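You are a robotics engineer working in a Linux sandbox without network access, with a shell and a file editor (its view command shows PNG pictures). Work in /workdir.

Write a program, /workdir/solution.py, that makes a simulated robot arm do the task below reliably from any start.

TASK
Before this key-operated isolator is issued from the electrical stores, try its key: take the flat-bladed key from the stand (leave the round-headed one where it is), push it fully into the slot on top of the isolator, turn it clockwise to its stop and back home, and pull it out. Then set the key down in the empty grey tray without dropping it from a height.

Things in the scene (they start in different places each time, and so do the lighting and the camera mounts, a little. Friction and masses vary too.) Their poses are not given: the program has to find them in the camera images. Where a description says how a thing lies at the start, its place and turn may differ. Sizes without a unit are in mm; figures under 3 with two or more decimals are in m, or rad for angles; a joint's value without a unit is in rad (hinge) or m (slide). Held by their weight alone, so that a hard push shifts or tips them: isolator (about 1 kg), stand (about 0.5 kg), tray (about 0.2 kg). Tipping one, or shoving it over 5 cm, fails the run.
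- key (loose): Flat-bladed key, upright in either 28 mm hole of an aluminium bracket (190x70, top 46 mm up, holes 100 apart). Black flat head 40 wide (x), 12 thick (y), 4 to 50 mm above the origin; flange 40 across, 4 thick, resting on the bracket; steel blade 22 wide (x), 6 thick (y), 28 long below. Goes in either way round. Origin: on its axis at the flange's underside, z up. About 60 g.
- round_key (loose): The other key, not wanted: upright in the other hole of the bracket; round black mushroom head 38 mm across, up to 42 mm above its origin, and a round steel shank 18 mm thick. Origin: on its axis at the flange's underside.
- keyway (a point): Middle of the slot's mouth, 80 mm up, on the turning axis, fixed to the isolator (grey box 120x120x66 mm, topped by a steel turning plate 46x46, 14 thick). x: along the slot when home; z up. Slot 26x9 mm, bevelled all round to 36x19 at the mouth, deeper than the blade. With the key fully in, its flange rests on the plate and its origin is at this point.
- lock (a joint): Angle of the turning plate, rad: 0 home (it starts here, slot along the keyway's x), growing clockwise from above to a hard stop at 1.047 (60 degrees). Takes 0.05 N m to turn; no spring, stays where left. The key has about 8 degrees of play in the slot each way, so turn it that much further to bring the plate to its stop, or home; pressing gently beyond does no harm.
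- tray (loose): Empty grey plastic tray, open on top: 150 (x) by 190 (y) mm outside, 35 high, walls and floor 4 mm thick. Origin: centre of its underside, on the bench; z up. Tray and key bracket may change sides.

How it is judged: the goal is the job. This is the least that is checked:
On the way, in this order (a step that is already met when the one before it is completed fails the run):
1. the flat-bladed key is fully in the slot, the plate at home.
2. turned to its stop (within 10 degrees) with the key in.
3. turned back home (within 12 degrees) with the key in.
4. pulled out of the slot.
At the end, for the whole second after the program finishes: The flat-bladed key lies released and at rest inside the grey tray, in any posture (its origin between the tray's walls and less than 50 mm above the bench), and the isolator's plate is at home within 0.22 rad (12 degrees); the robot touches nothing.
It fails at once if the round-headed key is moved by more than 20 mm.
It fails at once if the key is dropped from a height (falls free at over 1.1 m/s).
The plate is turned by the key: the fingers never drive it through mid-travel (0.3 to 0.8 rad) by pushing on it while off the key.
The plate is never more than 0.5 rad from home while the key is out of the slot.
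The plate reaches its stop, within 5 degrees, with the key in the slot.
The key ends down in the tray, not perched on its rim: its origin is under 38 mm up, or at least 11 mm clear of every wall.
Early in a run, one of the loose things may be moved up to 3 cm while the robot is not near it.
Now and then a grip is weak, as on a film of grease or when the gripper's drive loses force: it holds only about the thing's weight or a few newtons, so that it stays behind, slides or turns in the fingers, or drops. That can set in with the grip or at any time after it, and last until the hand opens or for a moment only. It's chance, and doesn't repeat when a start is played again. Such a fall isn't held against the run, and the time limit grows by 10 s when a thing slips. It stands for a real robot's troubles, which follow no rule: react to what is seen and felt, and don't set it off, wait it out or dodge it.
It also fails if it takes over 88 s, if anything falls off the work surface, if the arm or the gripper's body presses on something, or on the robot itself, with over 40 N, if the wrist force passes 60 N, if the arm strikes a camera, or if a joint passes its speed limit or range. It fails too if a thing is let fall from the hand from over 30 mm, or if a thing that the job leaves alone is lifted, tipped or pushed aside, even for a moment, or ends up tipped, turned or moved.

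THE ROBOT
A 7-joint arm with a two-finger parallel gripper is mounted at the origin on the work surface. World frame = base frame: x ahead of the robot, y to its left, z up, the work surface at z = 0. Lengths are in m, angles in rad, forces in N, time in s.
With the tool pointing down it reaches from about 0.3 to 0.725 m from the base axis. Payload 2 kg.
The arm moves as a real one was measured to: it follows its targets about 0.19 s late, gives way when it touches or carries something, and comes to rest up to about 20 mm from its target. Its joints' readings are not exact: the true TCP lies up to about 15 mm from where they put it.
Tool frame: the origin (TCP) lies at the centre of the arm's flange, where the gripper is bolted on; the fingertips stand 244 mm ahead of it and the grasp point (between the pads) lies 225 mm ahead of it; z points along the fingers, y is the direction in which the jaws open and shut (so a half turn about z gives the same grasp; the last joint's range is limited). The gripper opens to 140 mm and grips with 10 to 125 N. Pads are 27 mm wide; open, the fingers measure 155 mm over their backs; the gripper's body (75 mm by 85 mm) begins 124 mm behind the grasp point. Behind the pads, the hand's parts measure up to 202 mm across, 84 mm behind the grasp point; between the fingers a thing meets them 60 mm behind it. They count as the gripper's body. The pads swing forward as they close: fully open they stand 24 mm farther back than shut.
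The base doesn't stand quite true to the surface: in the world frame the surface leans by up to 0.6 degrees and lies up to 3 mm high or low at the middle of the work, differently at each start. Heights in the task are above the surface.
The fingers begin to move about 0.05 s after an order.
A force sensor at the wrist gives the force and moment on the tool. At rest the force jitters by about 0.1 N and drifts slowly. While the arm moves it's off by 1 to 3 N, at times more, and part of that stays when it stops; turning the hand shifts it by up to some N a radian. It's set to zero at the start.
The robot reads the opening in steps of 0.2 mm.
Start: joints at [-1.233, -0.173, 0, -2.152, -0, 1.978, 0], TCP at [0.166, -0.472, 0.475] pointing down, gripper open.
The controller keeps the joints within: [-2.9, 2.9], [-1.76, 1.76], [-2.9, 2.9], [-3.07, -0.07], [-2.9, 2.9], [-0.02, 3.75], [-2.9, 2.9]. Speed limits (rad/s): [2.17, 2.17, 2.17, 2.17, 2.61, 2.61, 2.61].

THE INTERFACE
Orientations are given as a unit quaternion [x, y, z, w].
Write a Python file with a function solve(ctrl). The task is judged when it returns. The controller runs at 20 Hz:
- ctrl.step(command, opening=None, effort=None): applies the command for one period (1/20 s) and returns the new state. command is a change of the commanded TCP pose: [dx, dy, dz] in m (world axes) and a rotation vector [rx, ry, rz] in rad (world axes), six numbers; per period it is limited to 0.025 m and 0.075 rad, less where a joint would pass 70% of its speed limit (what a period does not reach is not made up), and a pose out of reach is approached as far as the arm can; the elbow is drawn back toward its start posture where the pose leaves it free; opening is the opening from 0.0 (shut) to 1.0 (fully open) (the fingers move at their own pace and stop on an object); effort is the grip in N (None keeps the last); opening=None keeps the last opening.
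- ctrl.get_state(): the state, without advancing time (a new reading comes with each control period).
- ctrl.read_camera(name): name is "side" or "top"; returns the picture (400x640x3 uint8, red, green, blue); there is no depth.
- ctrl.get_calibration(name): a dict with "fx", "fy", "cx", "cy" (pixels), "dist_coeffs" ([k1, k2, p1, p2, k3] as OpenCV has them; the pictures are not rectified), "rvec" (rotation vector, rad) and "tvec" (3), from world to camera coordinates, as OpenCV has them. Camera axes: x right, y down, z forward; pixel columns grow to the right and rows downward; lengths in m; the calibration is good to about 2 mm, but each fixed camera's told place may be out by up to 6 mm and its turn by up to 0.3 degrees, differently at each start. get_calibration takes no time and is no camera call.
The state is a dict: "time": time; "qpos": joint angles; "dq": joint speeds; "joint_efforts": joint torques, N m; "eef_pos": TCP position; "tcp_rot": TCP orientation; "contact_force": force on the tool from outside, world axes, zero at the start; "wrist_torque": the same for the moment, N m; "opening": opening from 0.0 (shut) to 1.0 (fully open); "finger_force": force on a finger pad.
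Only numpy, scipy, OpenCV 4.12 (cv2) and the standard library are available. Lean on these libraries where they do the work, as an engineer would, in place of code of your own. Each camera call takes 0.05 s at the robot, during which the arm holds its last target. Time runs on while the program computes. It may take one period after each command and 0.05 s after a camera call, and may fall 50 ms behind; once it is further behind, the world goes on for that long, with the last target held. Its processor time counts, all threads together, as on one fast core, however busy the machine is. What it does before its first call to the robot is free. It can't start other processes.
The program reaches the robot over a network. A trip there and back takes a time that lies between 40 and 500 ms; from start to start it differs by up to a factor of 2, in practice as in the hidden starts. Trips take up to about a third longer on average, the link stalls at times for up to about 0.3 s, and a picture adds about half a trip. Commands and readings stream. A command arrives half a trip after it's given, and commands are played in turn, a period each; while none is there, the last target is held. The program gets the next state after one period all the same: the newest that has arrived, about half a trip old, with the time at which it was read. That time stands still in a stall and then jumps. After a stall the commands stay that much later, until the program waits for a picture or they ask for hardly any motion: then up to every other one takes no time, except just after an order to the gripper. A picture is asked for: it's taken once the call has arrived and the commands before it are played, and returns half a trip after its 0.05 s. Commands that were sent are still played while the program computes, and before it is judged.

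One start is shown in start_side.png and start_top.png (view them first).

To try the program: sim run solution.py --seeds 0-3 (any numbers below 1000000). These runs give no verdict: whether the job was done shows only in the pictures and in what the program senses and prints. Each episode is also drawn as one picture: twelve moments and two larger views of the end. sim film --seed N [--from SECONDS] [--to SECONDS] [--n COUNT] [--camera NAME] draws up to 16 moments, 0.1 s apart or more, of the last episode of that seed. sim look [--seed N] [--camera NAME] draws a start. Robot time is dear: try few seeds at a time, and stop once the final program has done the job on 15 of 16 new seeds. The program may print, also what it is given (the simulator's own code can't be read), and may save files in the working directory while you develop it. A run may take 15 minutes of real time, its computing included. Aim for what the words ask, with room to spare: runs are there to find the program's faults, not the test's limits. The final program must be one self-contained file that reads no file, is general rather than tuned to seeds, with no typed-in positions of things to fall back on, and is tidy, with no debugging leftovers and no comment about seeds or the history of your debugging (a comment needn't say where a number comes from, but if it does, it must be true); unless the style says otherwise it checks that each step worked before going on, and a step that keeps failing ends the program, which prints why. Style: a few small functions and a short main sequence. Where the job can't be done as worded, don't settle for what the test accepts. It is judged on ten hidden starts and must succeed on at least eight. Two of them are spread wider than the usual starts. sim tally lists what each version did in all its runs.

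View /workdir/start_side.png

View /workdir/start_top.png

```bash
cd /workdir; ls -la; sim --help; sim run --help; sim look --help; sim film --help; nproc; python3 -c "import cv2, scipy; print(cv2.__version__, scipy.__version__)"
```

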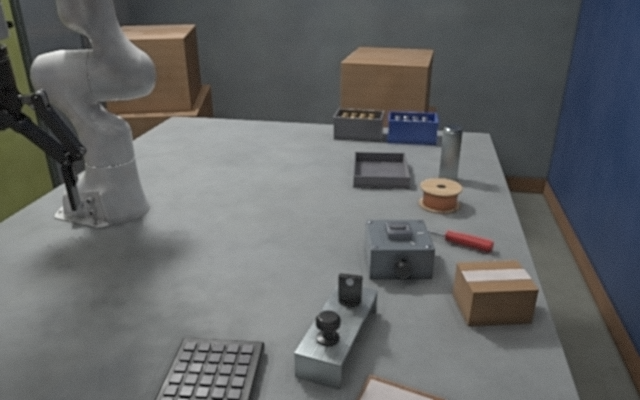

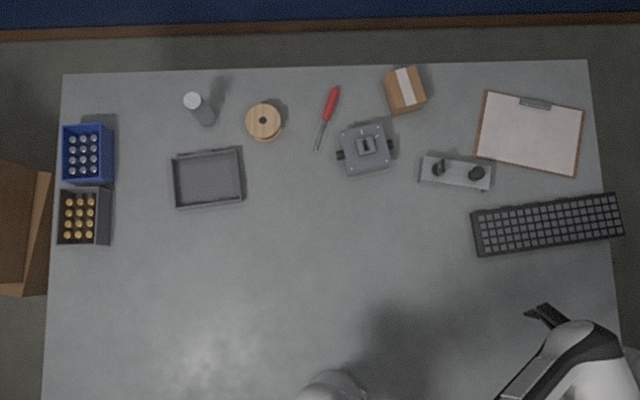

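```text
total 668
drwxr-xr-x  3 agent agent   4096 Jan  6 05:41 .
drwxr-xr-x 23 root  root    4096 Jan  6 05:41 ..
drwxr-xr-x  2 agent agent   4096 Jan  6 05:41 pics
-rw-r--r--  1 agent agent 326142 Jan  1  1970 start_side.png
-rw-r--r--  1 agent agent 343165 Jan  1  1970 start_top.png
usage: sim [-h] {run,look,film,tally} ...

positional arguments:
  {run,look,film,tally}

options:
  -h, --help            show this help message and exit
usage: sim run [-h] [--seeds SEEDS] [--film] program

positional arguments:
  program

options:
  -h, --help     show this help message and exit
  --seeds SEEDS
  --film
usage: sim look [-h] [--seed SEED] [--camera CAMERA]

options:
  -h, --help       show this help message and exit
  --seed SEED
  --camera CAMERA
usage: sim film [-h] [--seed SEED] [--from START] [--to STOP] [--n N]
                [--camera CAMERA]

options:
  -h, --help       show this help message and exit
  --seed SEED
  --from START
  --to STOP
  --n N
  --camera CAMERA
4
4.12.0 1.16.1
```

```bash
cd /workdir; time sim look --seed 1; sim look --seed 2 --camera top; ls -la pics; sim tally
```

```text
picture: /workdir/pics/look_1.png
picture: /workdir/pics/look_2.png
total 660
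drwxr-xr-x 2 agent agent   4096 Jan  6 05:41 .
drwxr-xr-x 3 agent agent   4096 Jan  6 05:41 ..
-rw-r--r-- 1 agent agent 324923 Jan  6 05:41 look_1.png
-rw-r--r-- 1 agent agent 337053 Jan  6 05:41 look_2.png
no runs yet

real	0m1.734s
user	0m0.026s
sys	0m0.000s
```

```bash
cd /workdir; mkdir -p looks data; for s in 0 1 2 3 4 5 6 7 8 9 10 11; do for c in top side; do sim look --seed $s --camera $c >/dev/null; cp pics/look_$s.png looks/${c}_$s.png; done; done
python3 -c "
import cv2,numpy as np
for c in ['top','side']:
    im=[cv2.imread(f'looks/{c}_{s}.png') for s in range(12)]
    cv2.imwrite(f'pics/m_{c}.png',np.vstack([np.hstack(im[i*3:i*3+3]) for i in range(4)]))
"
```

View /workdir/pics/m_top.png

View /workdir/pics/m_side.png

```text
cp: cannot stat 'pics/look_0.png': No such file or directory
cp: cannot stat 'pics/look_0.png': No such file or directory
[ WARN:0@0.008] global loadsave.cpp:275 findDecoder imread_('looks/top_0.png'): can't open/read file: check file path/integrity
Traceback (most recent call last):
  File "<string>", line 5, in <module>
    cv2.imwrite(f'pics/m_{c}.png',np.vstack([np.hstack(im[i*3:i*3+3]) for i in range(4)]))
                                             ~~~~~~~~~^^^^^^^^^^^^^^^
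ValueError: all the input arrays must have same number of dimensions, but the array at index 0 has 1 dimension(s) and the array at index 1 has 3 dimension(s)
```

```text
The path /workdir/pics/m_top.png does not exist. Please provide a valid path.
```

```text
The path /workdir/pics/m_side.png does not exist. Please provide a valid path.
```

```bash
cd /workdir; ls pics; sim look --seed 5 --camera top;  sim look --seed 0 --camera top
```

```text
look_1.png
look_10.png
look_11.png
look_12.png
look_13.png
look_14.png
look_15.png
look_16.png
look_17.png
look_18.png
look_19.png
look_2.png
look_20.png
look_21.png
look_22.png
look_23.png
look_24.png
look_25.png
look_26.png
look_3.png
look_4.png
look_5.png
look_6.png
look_7.png
look_8.png
look_9.png
picture: /workdir/pics/look_27.png
picture: /workdir/pics/look_28.png
```

```bash
cd /workdir; rm looks/*; for s in 0 1 2 3 4 5 6 7 8 9 10 11; do cp pics/look_$((3+2*s)).png looks/top_$s.png; cp pics/look_$((4+2*s)).png looks/side_$s.png; done
python3 -c "
import cv2,numpy as np
for c in ['top','side']:
    im=[cv2.imread(f'looks/{c}_{s}.png') for s in range(12)]
    cv2.imwrite(f'pics/m_{c}.png',np.vstack([np.hstack(im[i*3:i*3+3]) for i in range(4)]))
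"
```

View /workdir/pics/m_top.png

View /workdir/pics/m_side.png

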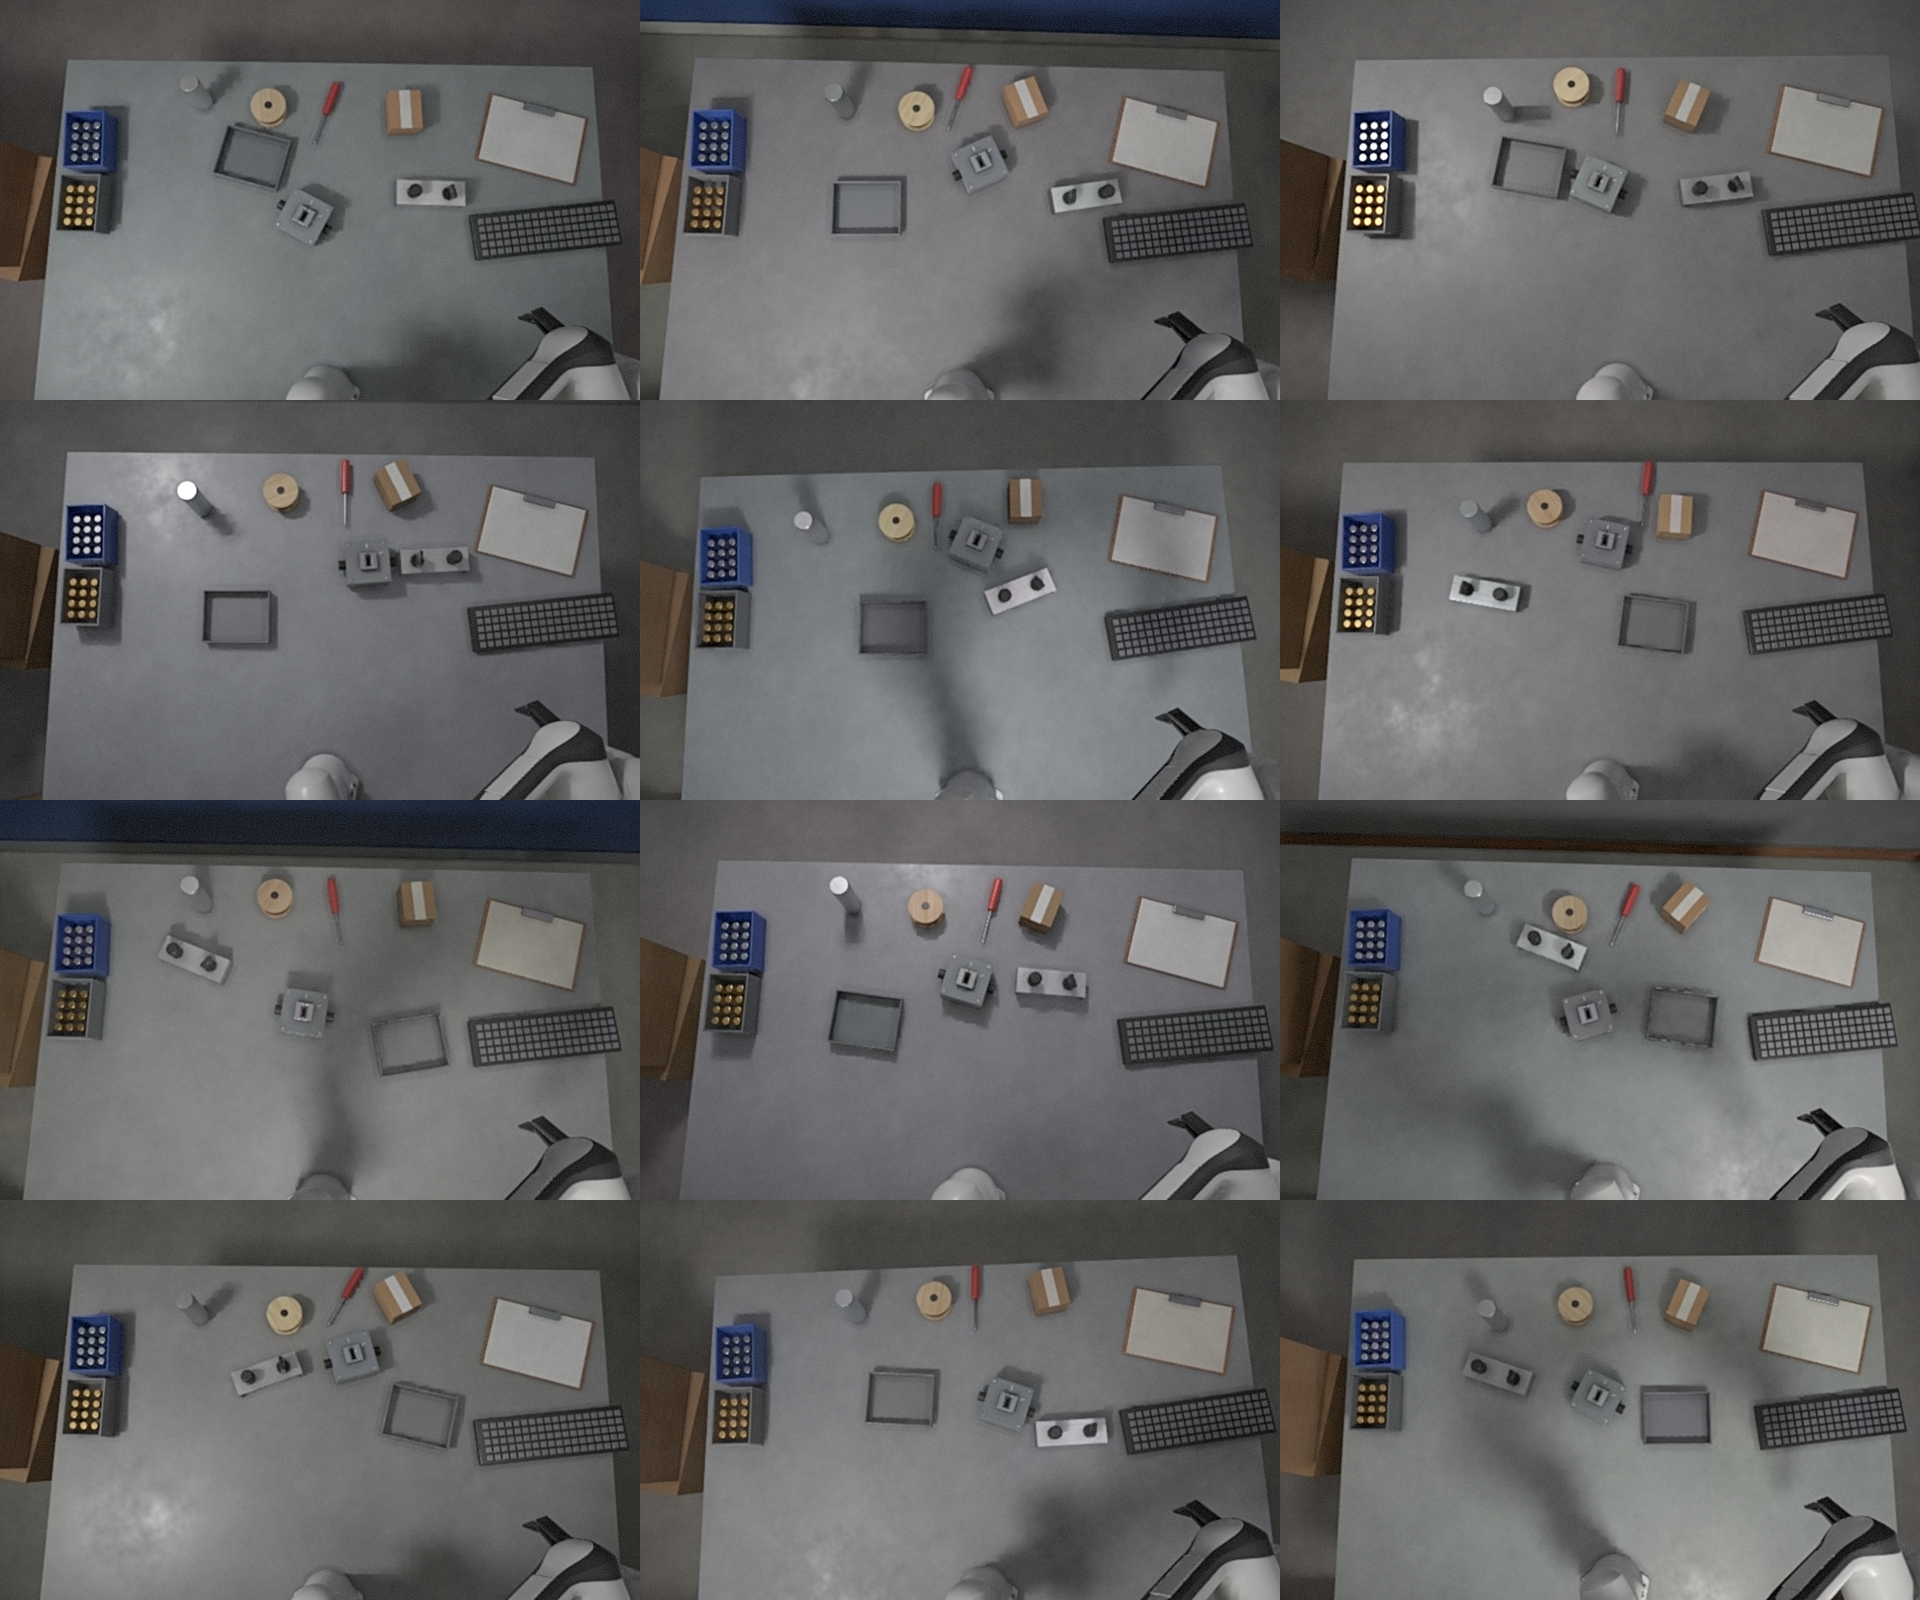

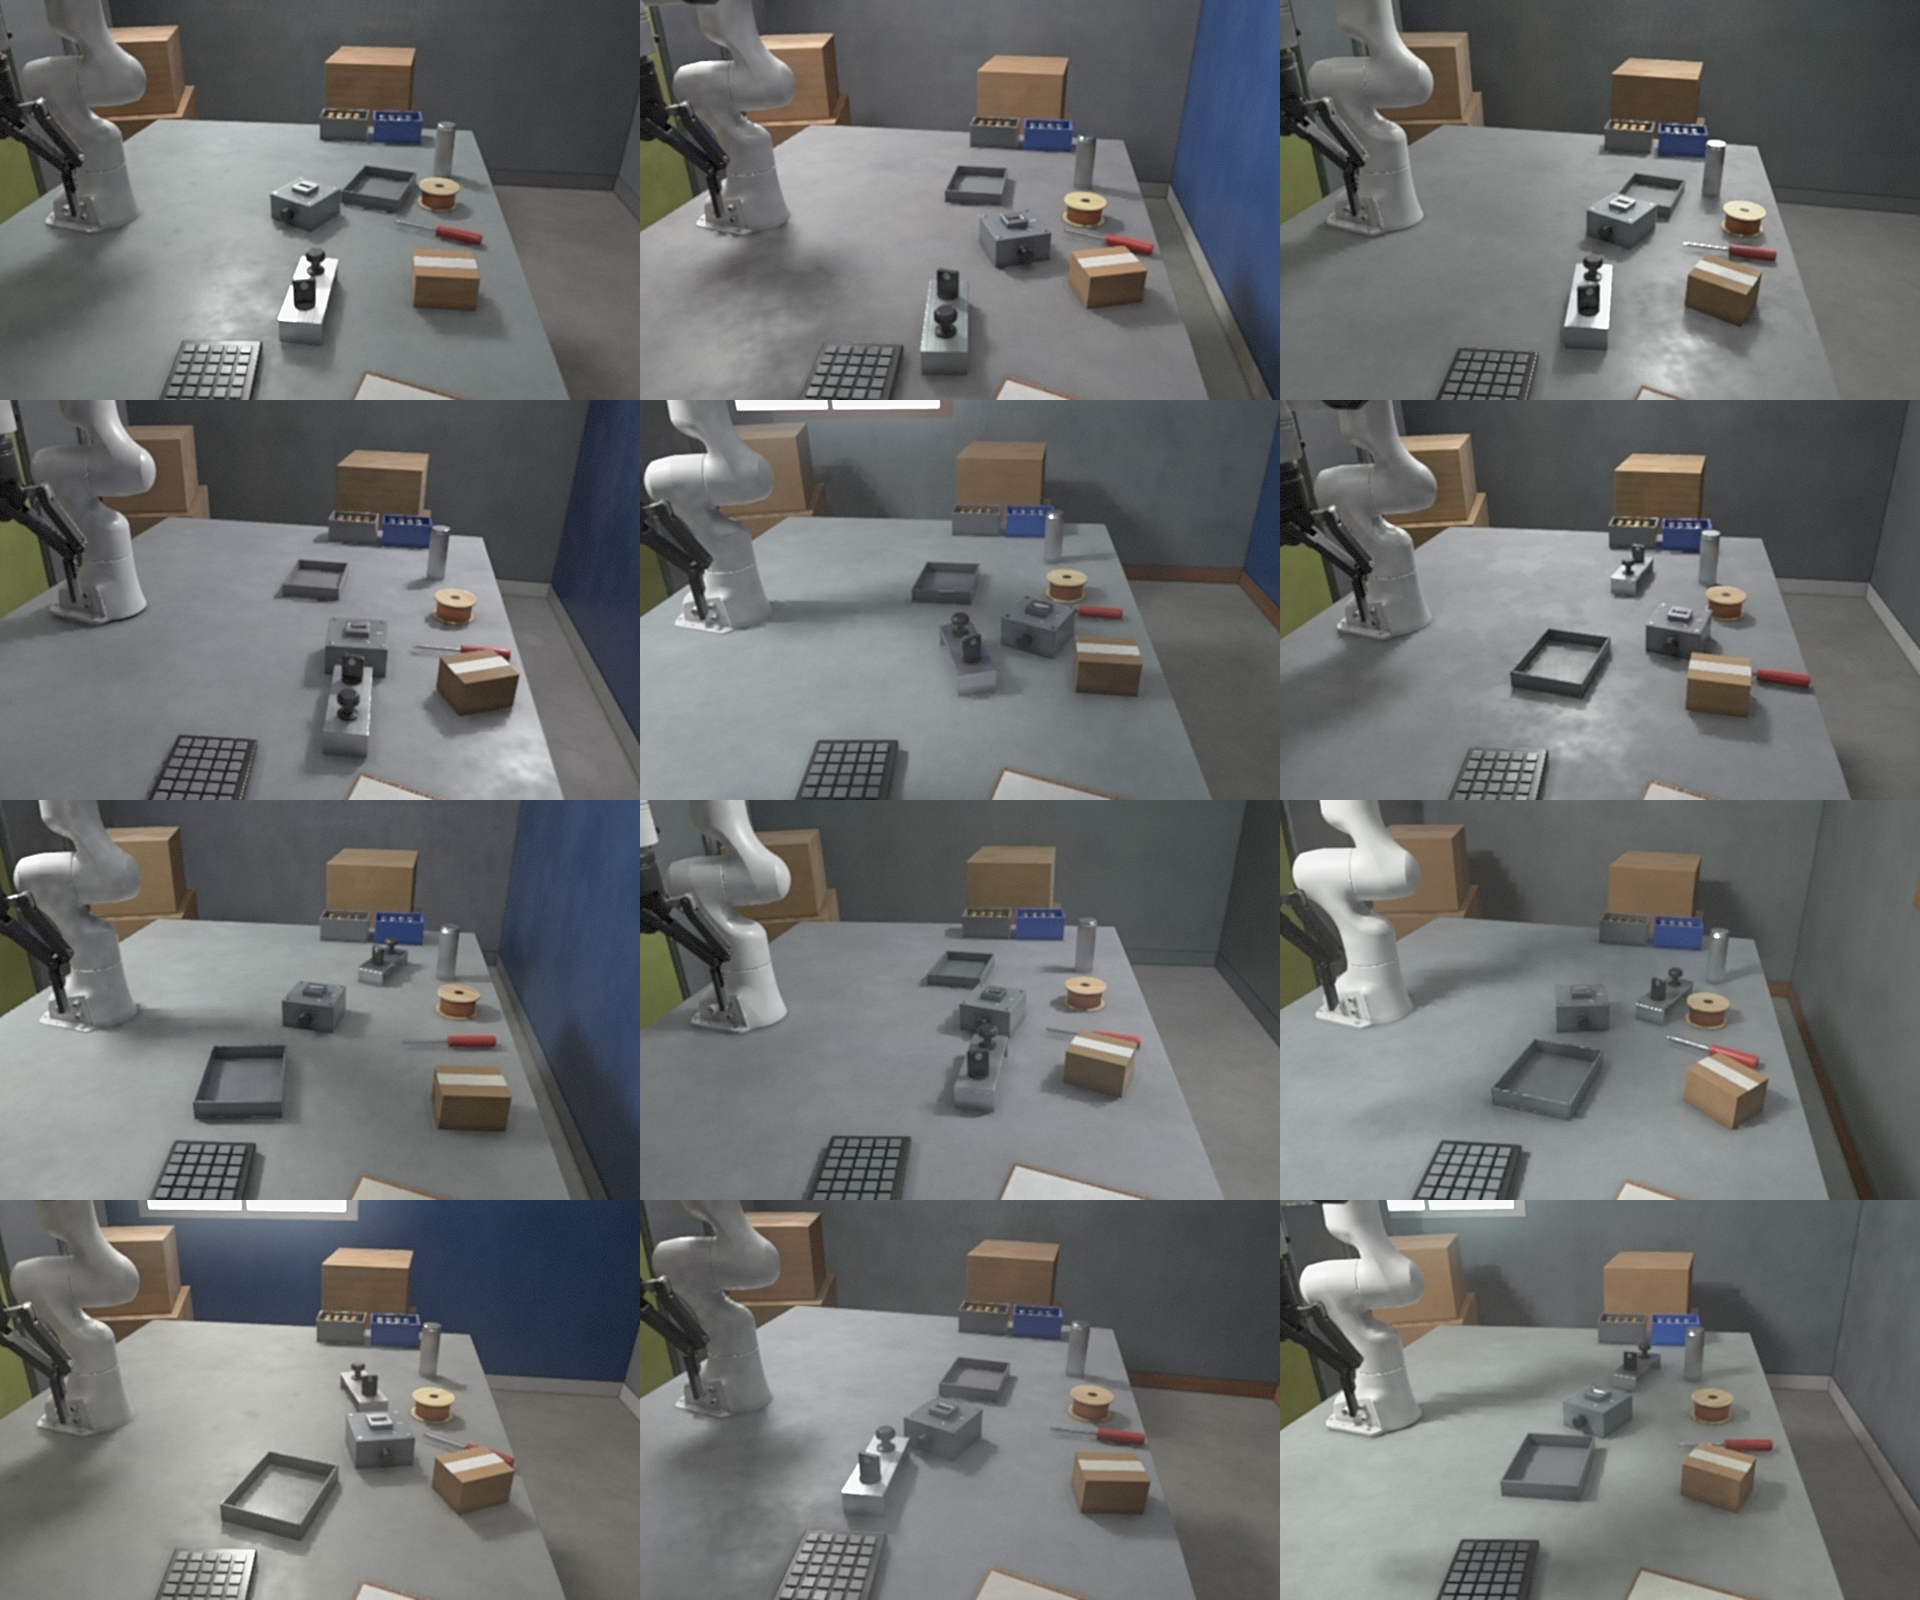

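```bash
cd /workdir; cat > grab.py <<'E'
import numpy as np, pickle, time, os
def solve(ctrl):
    d={'cal':{c:ctrl.get_calibration(c) for c in ('top','side')},'s':ctrl.get_state()}
    d['top']=[];d['side']=[];ts=[]
    for i in range(2):
        for c in ('top','side'):
            d[c].append(ctrl.read_camera(c)); ts.append(round(ctrl.get_state()['time'],2))
    n=len([f for f in os.listdir('data') if f.startswith('g')])
    pickle.dump(d,open(f'data/g{n}.pkl','wb'))
    print(n,ts)
    if n==0: print(d['cal'],d['s'])
E
time sim run grab.py --seeds 0-0; ls data
```

```text
seed 0: ran (1.99 s)
  peaks (forces smoothed over 0.04 s; joint_speed as a share of its limit): {'wrist_N': 0.04, 'joint_speed': 0.0}
  printed:
    0 [0.12, 0.27, 0.48, 0.64]
    {'top': {'fx': 424.63196694625833, 'fy': 424.63196694625833, 'cx': 321.8844956903288, 'cy': 200.08571184505814, 'dist_coeffs': array([-0.00896227,  0.        ,  0.        ,  0.        ,  0.        ]), 'rvec': array([ 2.16198771, -2.13908219,  0.1346225 ]), 'tvec': array([0.010431  , 0.52329   , 1.16547703])}, 'side': {'fx': 508.0882705289734, 'fy': 508.0882705289734, 'cx': 321.08160593369314, 'cy': 196.09799344128282, 'dist_coeffs': array([-0.03362346,  0.        ,  0.        ,  0.        ,  0.        ]), 'rvec': array([ 2.00099855,  0.14532415, -0.10979789]), 'tvec': array([-0.514171  ,  0.04928816,  1.24576879])}} {'time': 0.0, 'qpos': array([-1.23300750e+00, -1.70601070e-01,  1.47376629e-05, -2.15259933e+00,
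           -5.86847588e-08,  1.97839829e+00,  1.44114004e-05]), 'dq': array([-0.0036653 , -0.00172288, -0.00291391, -0.00011546,  0.00176182,
            0.00573958,  0.00046661]), 'joint_efforts': array([ -0.0652359 , -26.09463373,  -0.23278399,  24.22452639,
             0.64786616,   2.64368625,  -0.02717947]), 'eef_pos': array([ 0.16578565, -0.47196336,  0.47327063]), 'tcp_rot': array([ 0.81590364, -0.5781851 , -0.00146937, -0.00103966]), 'contact_force': array([0., 0., 0.]), 'wrist_torque': array([-0.00152784, -0.00098826, -0.00229811]), 'finger_force': 0.0, 'opening': 0.9999428571428571}
1 run
g0.pkl

real	0m2.898s
user	0m0.021s
sys	0m0.007s
```

```bash
cd /workdir; sim run grab.py --seeds 1-19 | grep -A1 printed | grep '\['; python3 -c "
import pickle,cv2,numpy as np
for n in range(20):
    d=pickle.load(open(f'data/g{n}.pkl','rb'))
    for c in ('top','side'):
        k=d['cal'][c];R=cv2.Rodrigues(k['rvec'])[0]
        print(c,(-R.T@k['tvec']).round(3),round(k['fx']),k['dist_coeffs'][0].round(3),(d[c][0].astype(float)-d[c][1]).std().round(2),end=' | ')
    print()
"
```

```text
    1 [0.13, 0.33, 0.53, 0.7]
    3 [0.23, 0.43, 0.66, 0.86]
    2 [0.15, 0.34, 0.57, 0.77]
    4 [0.19, 0.47, 0.7, 0.94]
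    5 [0.12, 0.49, 0.7, 0.92]
    7 [0.16, 0.4, 0.62, 0.82]
    6 [0.17, 0.35, 0.54, 0.76]
    8 [0.18, 0.41, 0.67, 0.88]
    9 [0.12, 0.3, 0.45, 0.62]
    11 [0.17, 0.42, 0.66, 0.9]
    10 [0.13, 0.3, 0.5, 0.64]
    12 [0.14, 0.38, 0.57, 0.82]
    14 [0.12, 0.33, 0.54, 0.69]
    15 [0.12, 0.29, 0.45, 0.62]
    13 [0.13, 0.29, 0.44, 0.61]
    16 [0.2, 0.42, 0.66, 0.83]
    17 [0.14, 0.33, 0.49, 0.69]
    18 [0.17, 0.38, 0.61, 0.81]
    19 [0.26, 0.47, 0.67, 0.85]
top [0.366 0.008 1.224] 425 -0.009 3.69 | side [ 0.684 -1.018  0.562] 508 -0.034 2.84 | 
top [0.375 0.036 1.204] 425 -0.009 3.95 | side [ 0.705 -1.017  0.56 ] 508 -0.034 2.79 | 
top [ 3.800e-01 -1.000e-03  1.234e+00] 425 -0.009 3.74 | side [ 0.695 -1.005  0.555] 508 -0.034 2.94 | 
top [ 0.361 -0.002  1.203] 425 -0.009 3.54 | side [ 0.684 -1.01   0.562] 508 -0.034 2.85 | 
top [0.389 0.008 1.231] 425 -0.009 3.55 | side [ 0.68  -1.004  0.563] 508 -0.034 2.72 | 
top [0.369 0.004 1.234] 425 -0.009 3.66 | side [ 0.69  -1.022  0.57 ] 508 -0.034 2.85 | 
top [0.344 0.004 1.212] 425 -0.009 3.55 | side [ 0.674 -1.025  0.553] 508 -0.034 2.77 | 
top [0.369 0.017 1.205] 425 -0.009 4.03 | side [ 0.689 -0.992  0.551] 508 -0.034 2.85 | 
top [0.37  0.03  1.238] 425 -0.009 3.86 | side [ 0.71  -0.996  0.56 ] 508 -0.034 2.65 | 
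top [0.388 0.014 1.22 ] 425 -0.009 3.71 | side [ 0.68  -0.991  0.565] 508 -0.034 2.86 | 
top [0.372 0.02  1.234] 425 -0.009 3.56 | side [ 0.698 -1.026  0.571] 508 -0.034 2.63 | 
top [0.37  0.003 1.227] 425 -0.009 3.67 | side [ 0.698 -0.993  0.555] 508 -0.034 2.73 | 
top [0.366 0.034 1.209] 425 -0.009 3.59 | side [ 0.698 -0.991  0.587] 508 -0.034 2.9 | 
top [ 0.393 -0.007  1.228] 425 -0.009 3.49 | side [ 0.703 -1.015  0.55 ] 508 -0.034 2.73 | 
top [0.396 0.022 1.233] 425 -0.009 3.71 | side [ 0.71  -1.015  0.567] 508 -0.034 2.92 | 
top [0.389 0.034 1.212] 425 -0.009 3.8 | side [ 0.674 -1.021  0.578] 508 -0.034 2.85 | 
top [0.354 0.02  1.205] 425 -0.009 3.66 | side [ 0.681 -0.992  0.553] 508 -0.034 2.74 | 
top [0.367 0.033 1.233] 425 -0.009 3.66 | side [ 0.702 -1.014  0.54 ] 508 -0.034 3.07 | 
top [0.386 0.018 1.223] 425 -0.009 3.73 | side [ 0.681 -1.01   0.547] 508 -0.034 2.74 | 
top [0.38  0.01  1.226] 425 -0.009 3.66 | side [ 0.689 -1.019  0.559] 508 -0.034 2.85 |
```

```bash
cd /workdir; cat > zoom.py <<'E'
import cv2,numpy as np
def crop(f,x,y,w=110,h=80,s=6):
    im=cv2.imread(f); return cv2.resize(im[y-h//2:y+h//2,x-w//2:x+w//2],None,fx=s,fy=s,interpolation=cv2.INTER_CUBIC)
rows=[[crop('start_top.png',366,148),crop('start_top.png',456,172),crop('start_top.png',208,178)],
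[crop('start_side.png',400,248),crop('start_side.png',338,310),crop('start_side.png',380,172)],
[crop('looks/top_0.png',305,215),crop('looks/top_0.png',432,192),crop('looks/top_11.png',217,175)],
[crop('looks/side_0.png',305,205),crop('looks/side_0.png',310,285),crop('looks/side_11.png',355,170)]]
cv2.imwrite('pics/z.png',np.vstack([np.hstack(r) for r in rows]))
E
python3 zoom.py
```

View /workdir/pics/z.png

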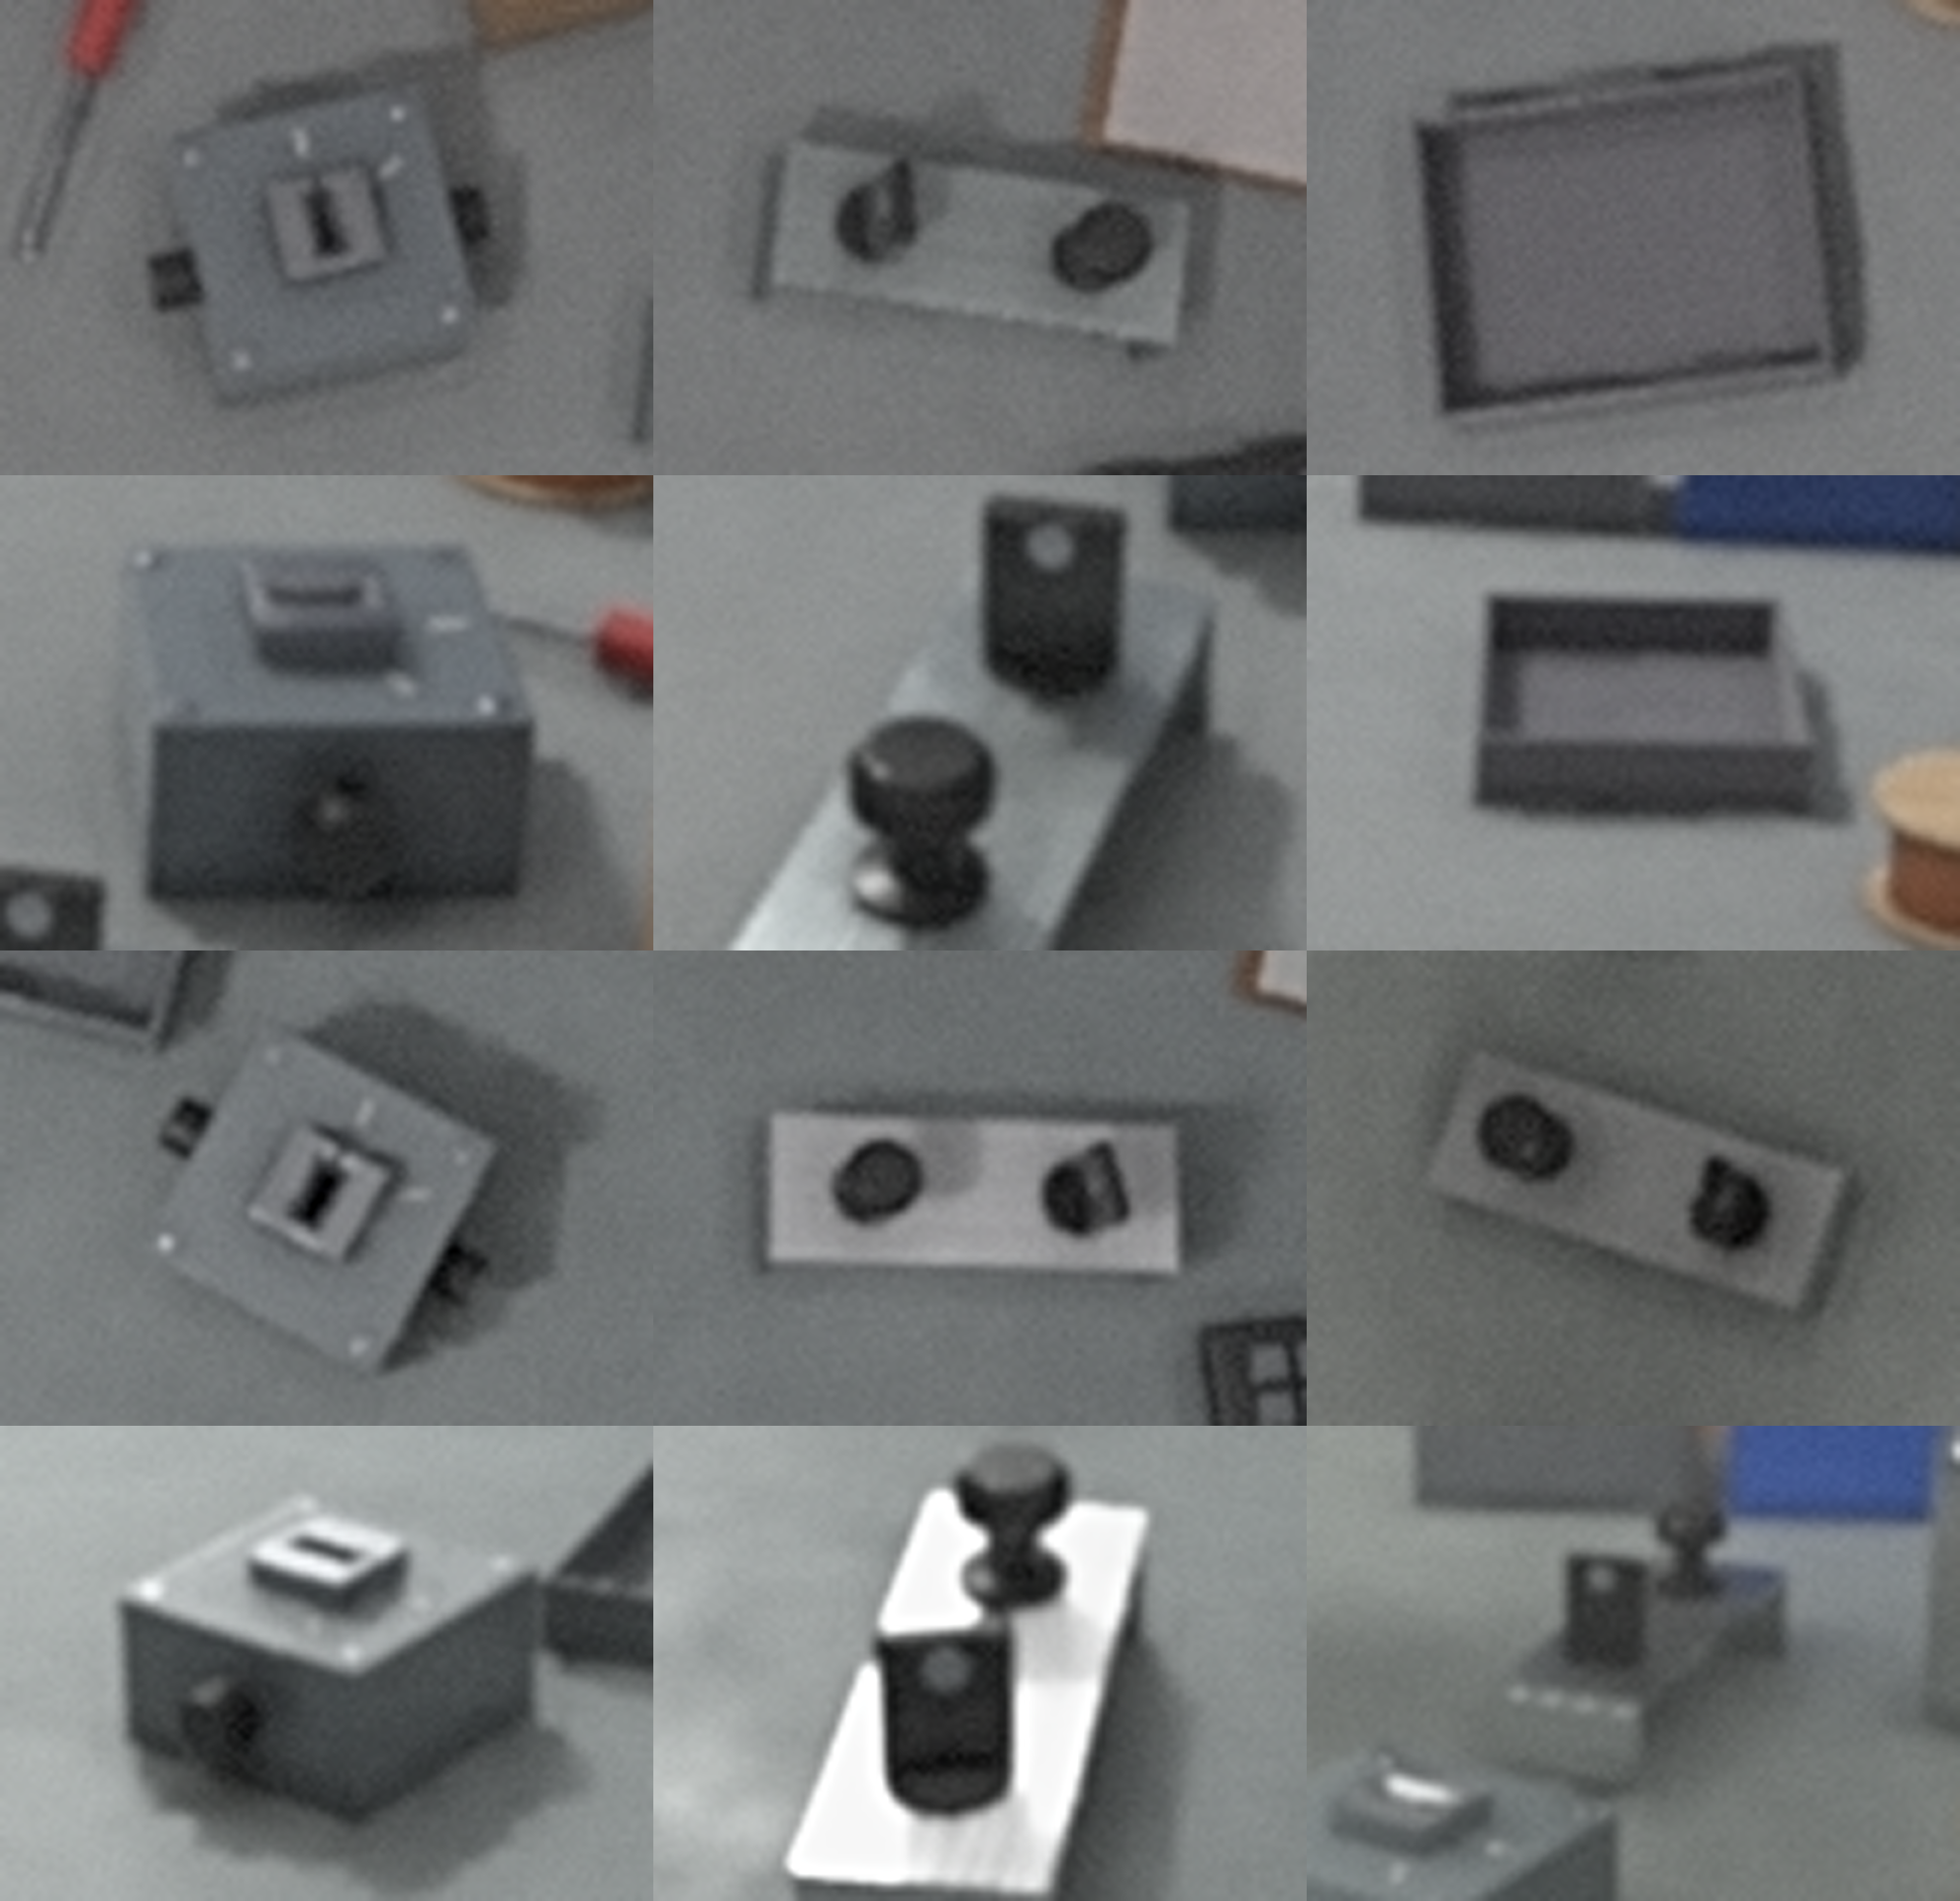

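```bash
cd /workdir; cat > exp1.py <<'E'
import numpy as np, pickle, os
from scipy.spatial.transform import Rotation as Rot
def solve(ctrl):
    d={'cal':{c:ctrl.get_calibration(c) for c in ('top','side')},'shots':[],'log':[]}
    s=ctrl.get_state(); P=s['eef_pos'].copy(); R=Rot.from_quat(s['tcp_rot'])
    def shot():
        d['shots'].append(dict(top=ctrl.read_camera('top'),side=ctrl.read_camera('side'),s=ctrl.get_state()))
    def step(dp,dr,op=None):
        nonlocal P,R
        s=ctrl.step(np.r_[dp,dr],op); P=P+dp; R=Rot.from_rotvec(dr)*R
        d['log'].append((P.copy(),R.as_quat(),s))
    def go(p,yaw,T,op=None,wait=20):
        Rg=Rot.from_euler('z',yaw)*Rot.from_euler('x',np.pi)
        dp=np.array(p)-P; dr=(Rg*R.inv()).as_rotvec(); n=int(T*20)
        u=np.linspace(0,1,n+1); u=np.diff(u*u*(3-2*u))
        for k in u: step(dp*k,dr*k,op)
        for i in range(wait): step(np.zeros(3),np.zeros(3),op)
        s=ctrl.get_state()
        print(round(s['time'],2),p,'err',((s['eef_pos']-P)*1e3).round(1),np.degrees((Rot.from_quat(s['tcp_rot'])*R.inv()).as_rotvec()).round(2),'F',s['contact_force'].round(1),'op',round(s['opening'],3))
    shot()
    go([.45,-.35,.38],0,2,.5);shot()
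    go([.45,-.35,.38],np.pi/2,1.8,.5,12);shot()
    go([.45,-.35,.38],np.pi/2,.1,.085,16);shot()
    go([.45,-.35,.38],0,1.8,.085,12);shot()
    go([.55,-.2,.38],0,1,.5);shot()
    go([.55,0,.38],0,1);shot()
    for k in range(1,5): go([.55+.002*k,0,.38],0,.1,None,10)
    for k in range(1,5): go([.558,.002*k,.38],0,.1,None,10)
    for k in range(1,5): go([.558,.008,.38+.002*k],0,.1,None,10)
    go([.55,.2,.38],0,1);shot()
    go([.55,.35,.38],0,1);shot()
    pickle.dump(d,open('data/e1.pkl','wb'))
E
sim run exp1.py --seeds 0-0; python3 -c "
import pickle,cv2,numpy as np
d=pickle.load(open('data/e1.pkl','rb'))
S=d['shots'][1:]
cv2.imwrite('pics/a.png',np.vstack([np.hstack([S[i]['top'],S[i]['side'],S[i+1]['top'],S[i+1]['side']]) for i in range(0,8,2)])[...,::-1])
"
```

View /workdir/pics/a.png

```text
seed 0: ran (28.82 s)
  peaks (forces smoothed over 0.04 s; joint_speed as a share of its limit): {'wrist_N': 1.76, 'joint_speed': 0.49}
  printed:
    3.31 [0.45, -0.35, 0.38] err [-4.4  4.6 -2.4] [ 0.91  0.   -1.27] F [-2.6 -1.1 -0.3] op 0.5
    6.08 [0.45, -0.35, 0.38] err [-4.4  4.4 -2.8] [ 0.76  0.15 -1.24] F [-1.9 -4.6 -0.3] op 0.5
    7.32 [0.45, -0.35, 0.38] err [-4.4  4.4 -3. ] [ 0.62  0.28 -1.14] F [-1.9 -4.5 -0.4] op 0.085
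    10.06 [0.45, -0.35, 0.38] err [-5.6  2.5 -2.8] [0.18 0.6  1.47] F [-2.6 -1.3  0.2] op 0.085
    12.47 [0.55, -0.2, 0.38] err [-6.2  0.8 -2.6] [ 0.52 -0.27  0.94] F [-3.  -0.8 -0.1] op 0.5
    14.84 [0.55, 0, 0.38] err [ 5.8 -1.2 -4.5] [0.59 0.96 0.93] F [-3.  -1.4 -0.1] op 0.5
    15.78 [0.552, 0, 0.38] err [ 3.9 -1.2 -4.5] [0.45 0.91 0.92] F [-3.  -1.3 -0.3] op 0.5
    16.38 [0.554, 0, 0.38] err [ 2.1 -1.2 -4.6] [0.34 0.86 0.91] F [-3.2 -1.3 -0.2] op 0.5
    16.98 [0.556, 0, 0.38] err [ 0.2 -1.2 -4.5] [0.26 0.8  0.91] F [-3.  -1.2 -0.2] op 0.5
    17.57 [0.558, 0, 0.38] err [-1.7 -1.2 -4.5] [0.19 0.75 0.9 ] F [-3.2 -1.5 -0.3] op 0.5
    18.18 [0.558, 0.002, 0.38] err [-1.7 -1.1 -4.5] [0.13 0.75 1.11] F [-2.7 -1.3 -0.1] op 0.5
    18.77 [0.558, 0.004, 0.38] err [-1.7 -1.3 -4.6] [0.09 0.75 1.26] F [-3.1 -1.2 -0.2] op 0.5
    19.38 [0.558, 0.006, 0.38] err [-1.7 -1.2 -4.6] [0.06 0.75 1.29] F [-3.2 -1.2 -0.4] op 0.5
    19.98 [0.558, 0.008, 0.38] err [-1.7 -1.2 -4.6] [0.03 0.75 1.3 ] F [-3.  -1.2 -0. ] op 0.5
    20.58 [0.558, 0.008, 0.382] err [-1.6 -1.5 -6.4] [-0.    0.73  1.26] F [-2.8 -1.1 -0.1] op 0.5
    21.18 [0.558, 0.008, 0.384] err [-0.8 -1.5 -7.1] [-0.02  0.56  1.26] F [-3.1 -1.2  0. ] op 0.5
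    21.77 [0.558, 0.008, 0.386] err [-0.1 -1.5 -7.8] [-0.04  0.4   1.26] F [-2.9 -1.1 -0.5] op 0.5
    22.37 [0.558, 0.008, 0.388] err [ 0.5 -1.4 -8.4] [-0.06  0.22  1.26] F [-2.9 -0.7 -0.2] op 0.5
    24.37 [0.55, 0.2, 0.38] err [-4.8 -2.8 -2.9] [ 0.88 -0.09  0.82] F [-2.7 -1.1 -0.2] op 0.5
    26.92 [0.55, 0.35, 0.38] err [-3.3 -3.7 -3.4] [ 1.16 -0.42  0.99] F [-3.  -1.5 -0.3] op 0.5
seed 0 drawn, picture: /workdir/pics/film_21_0.png
1 run
```

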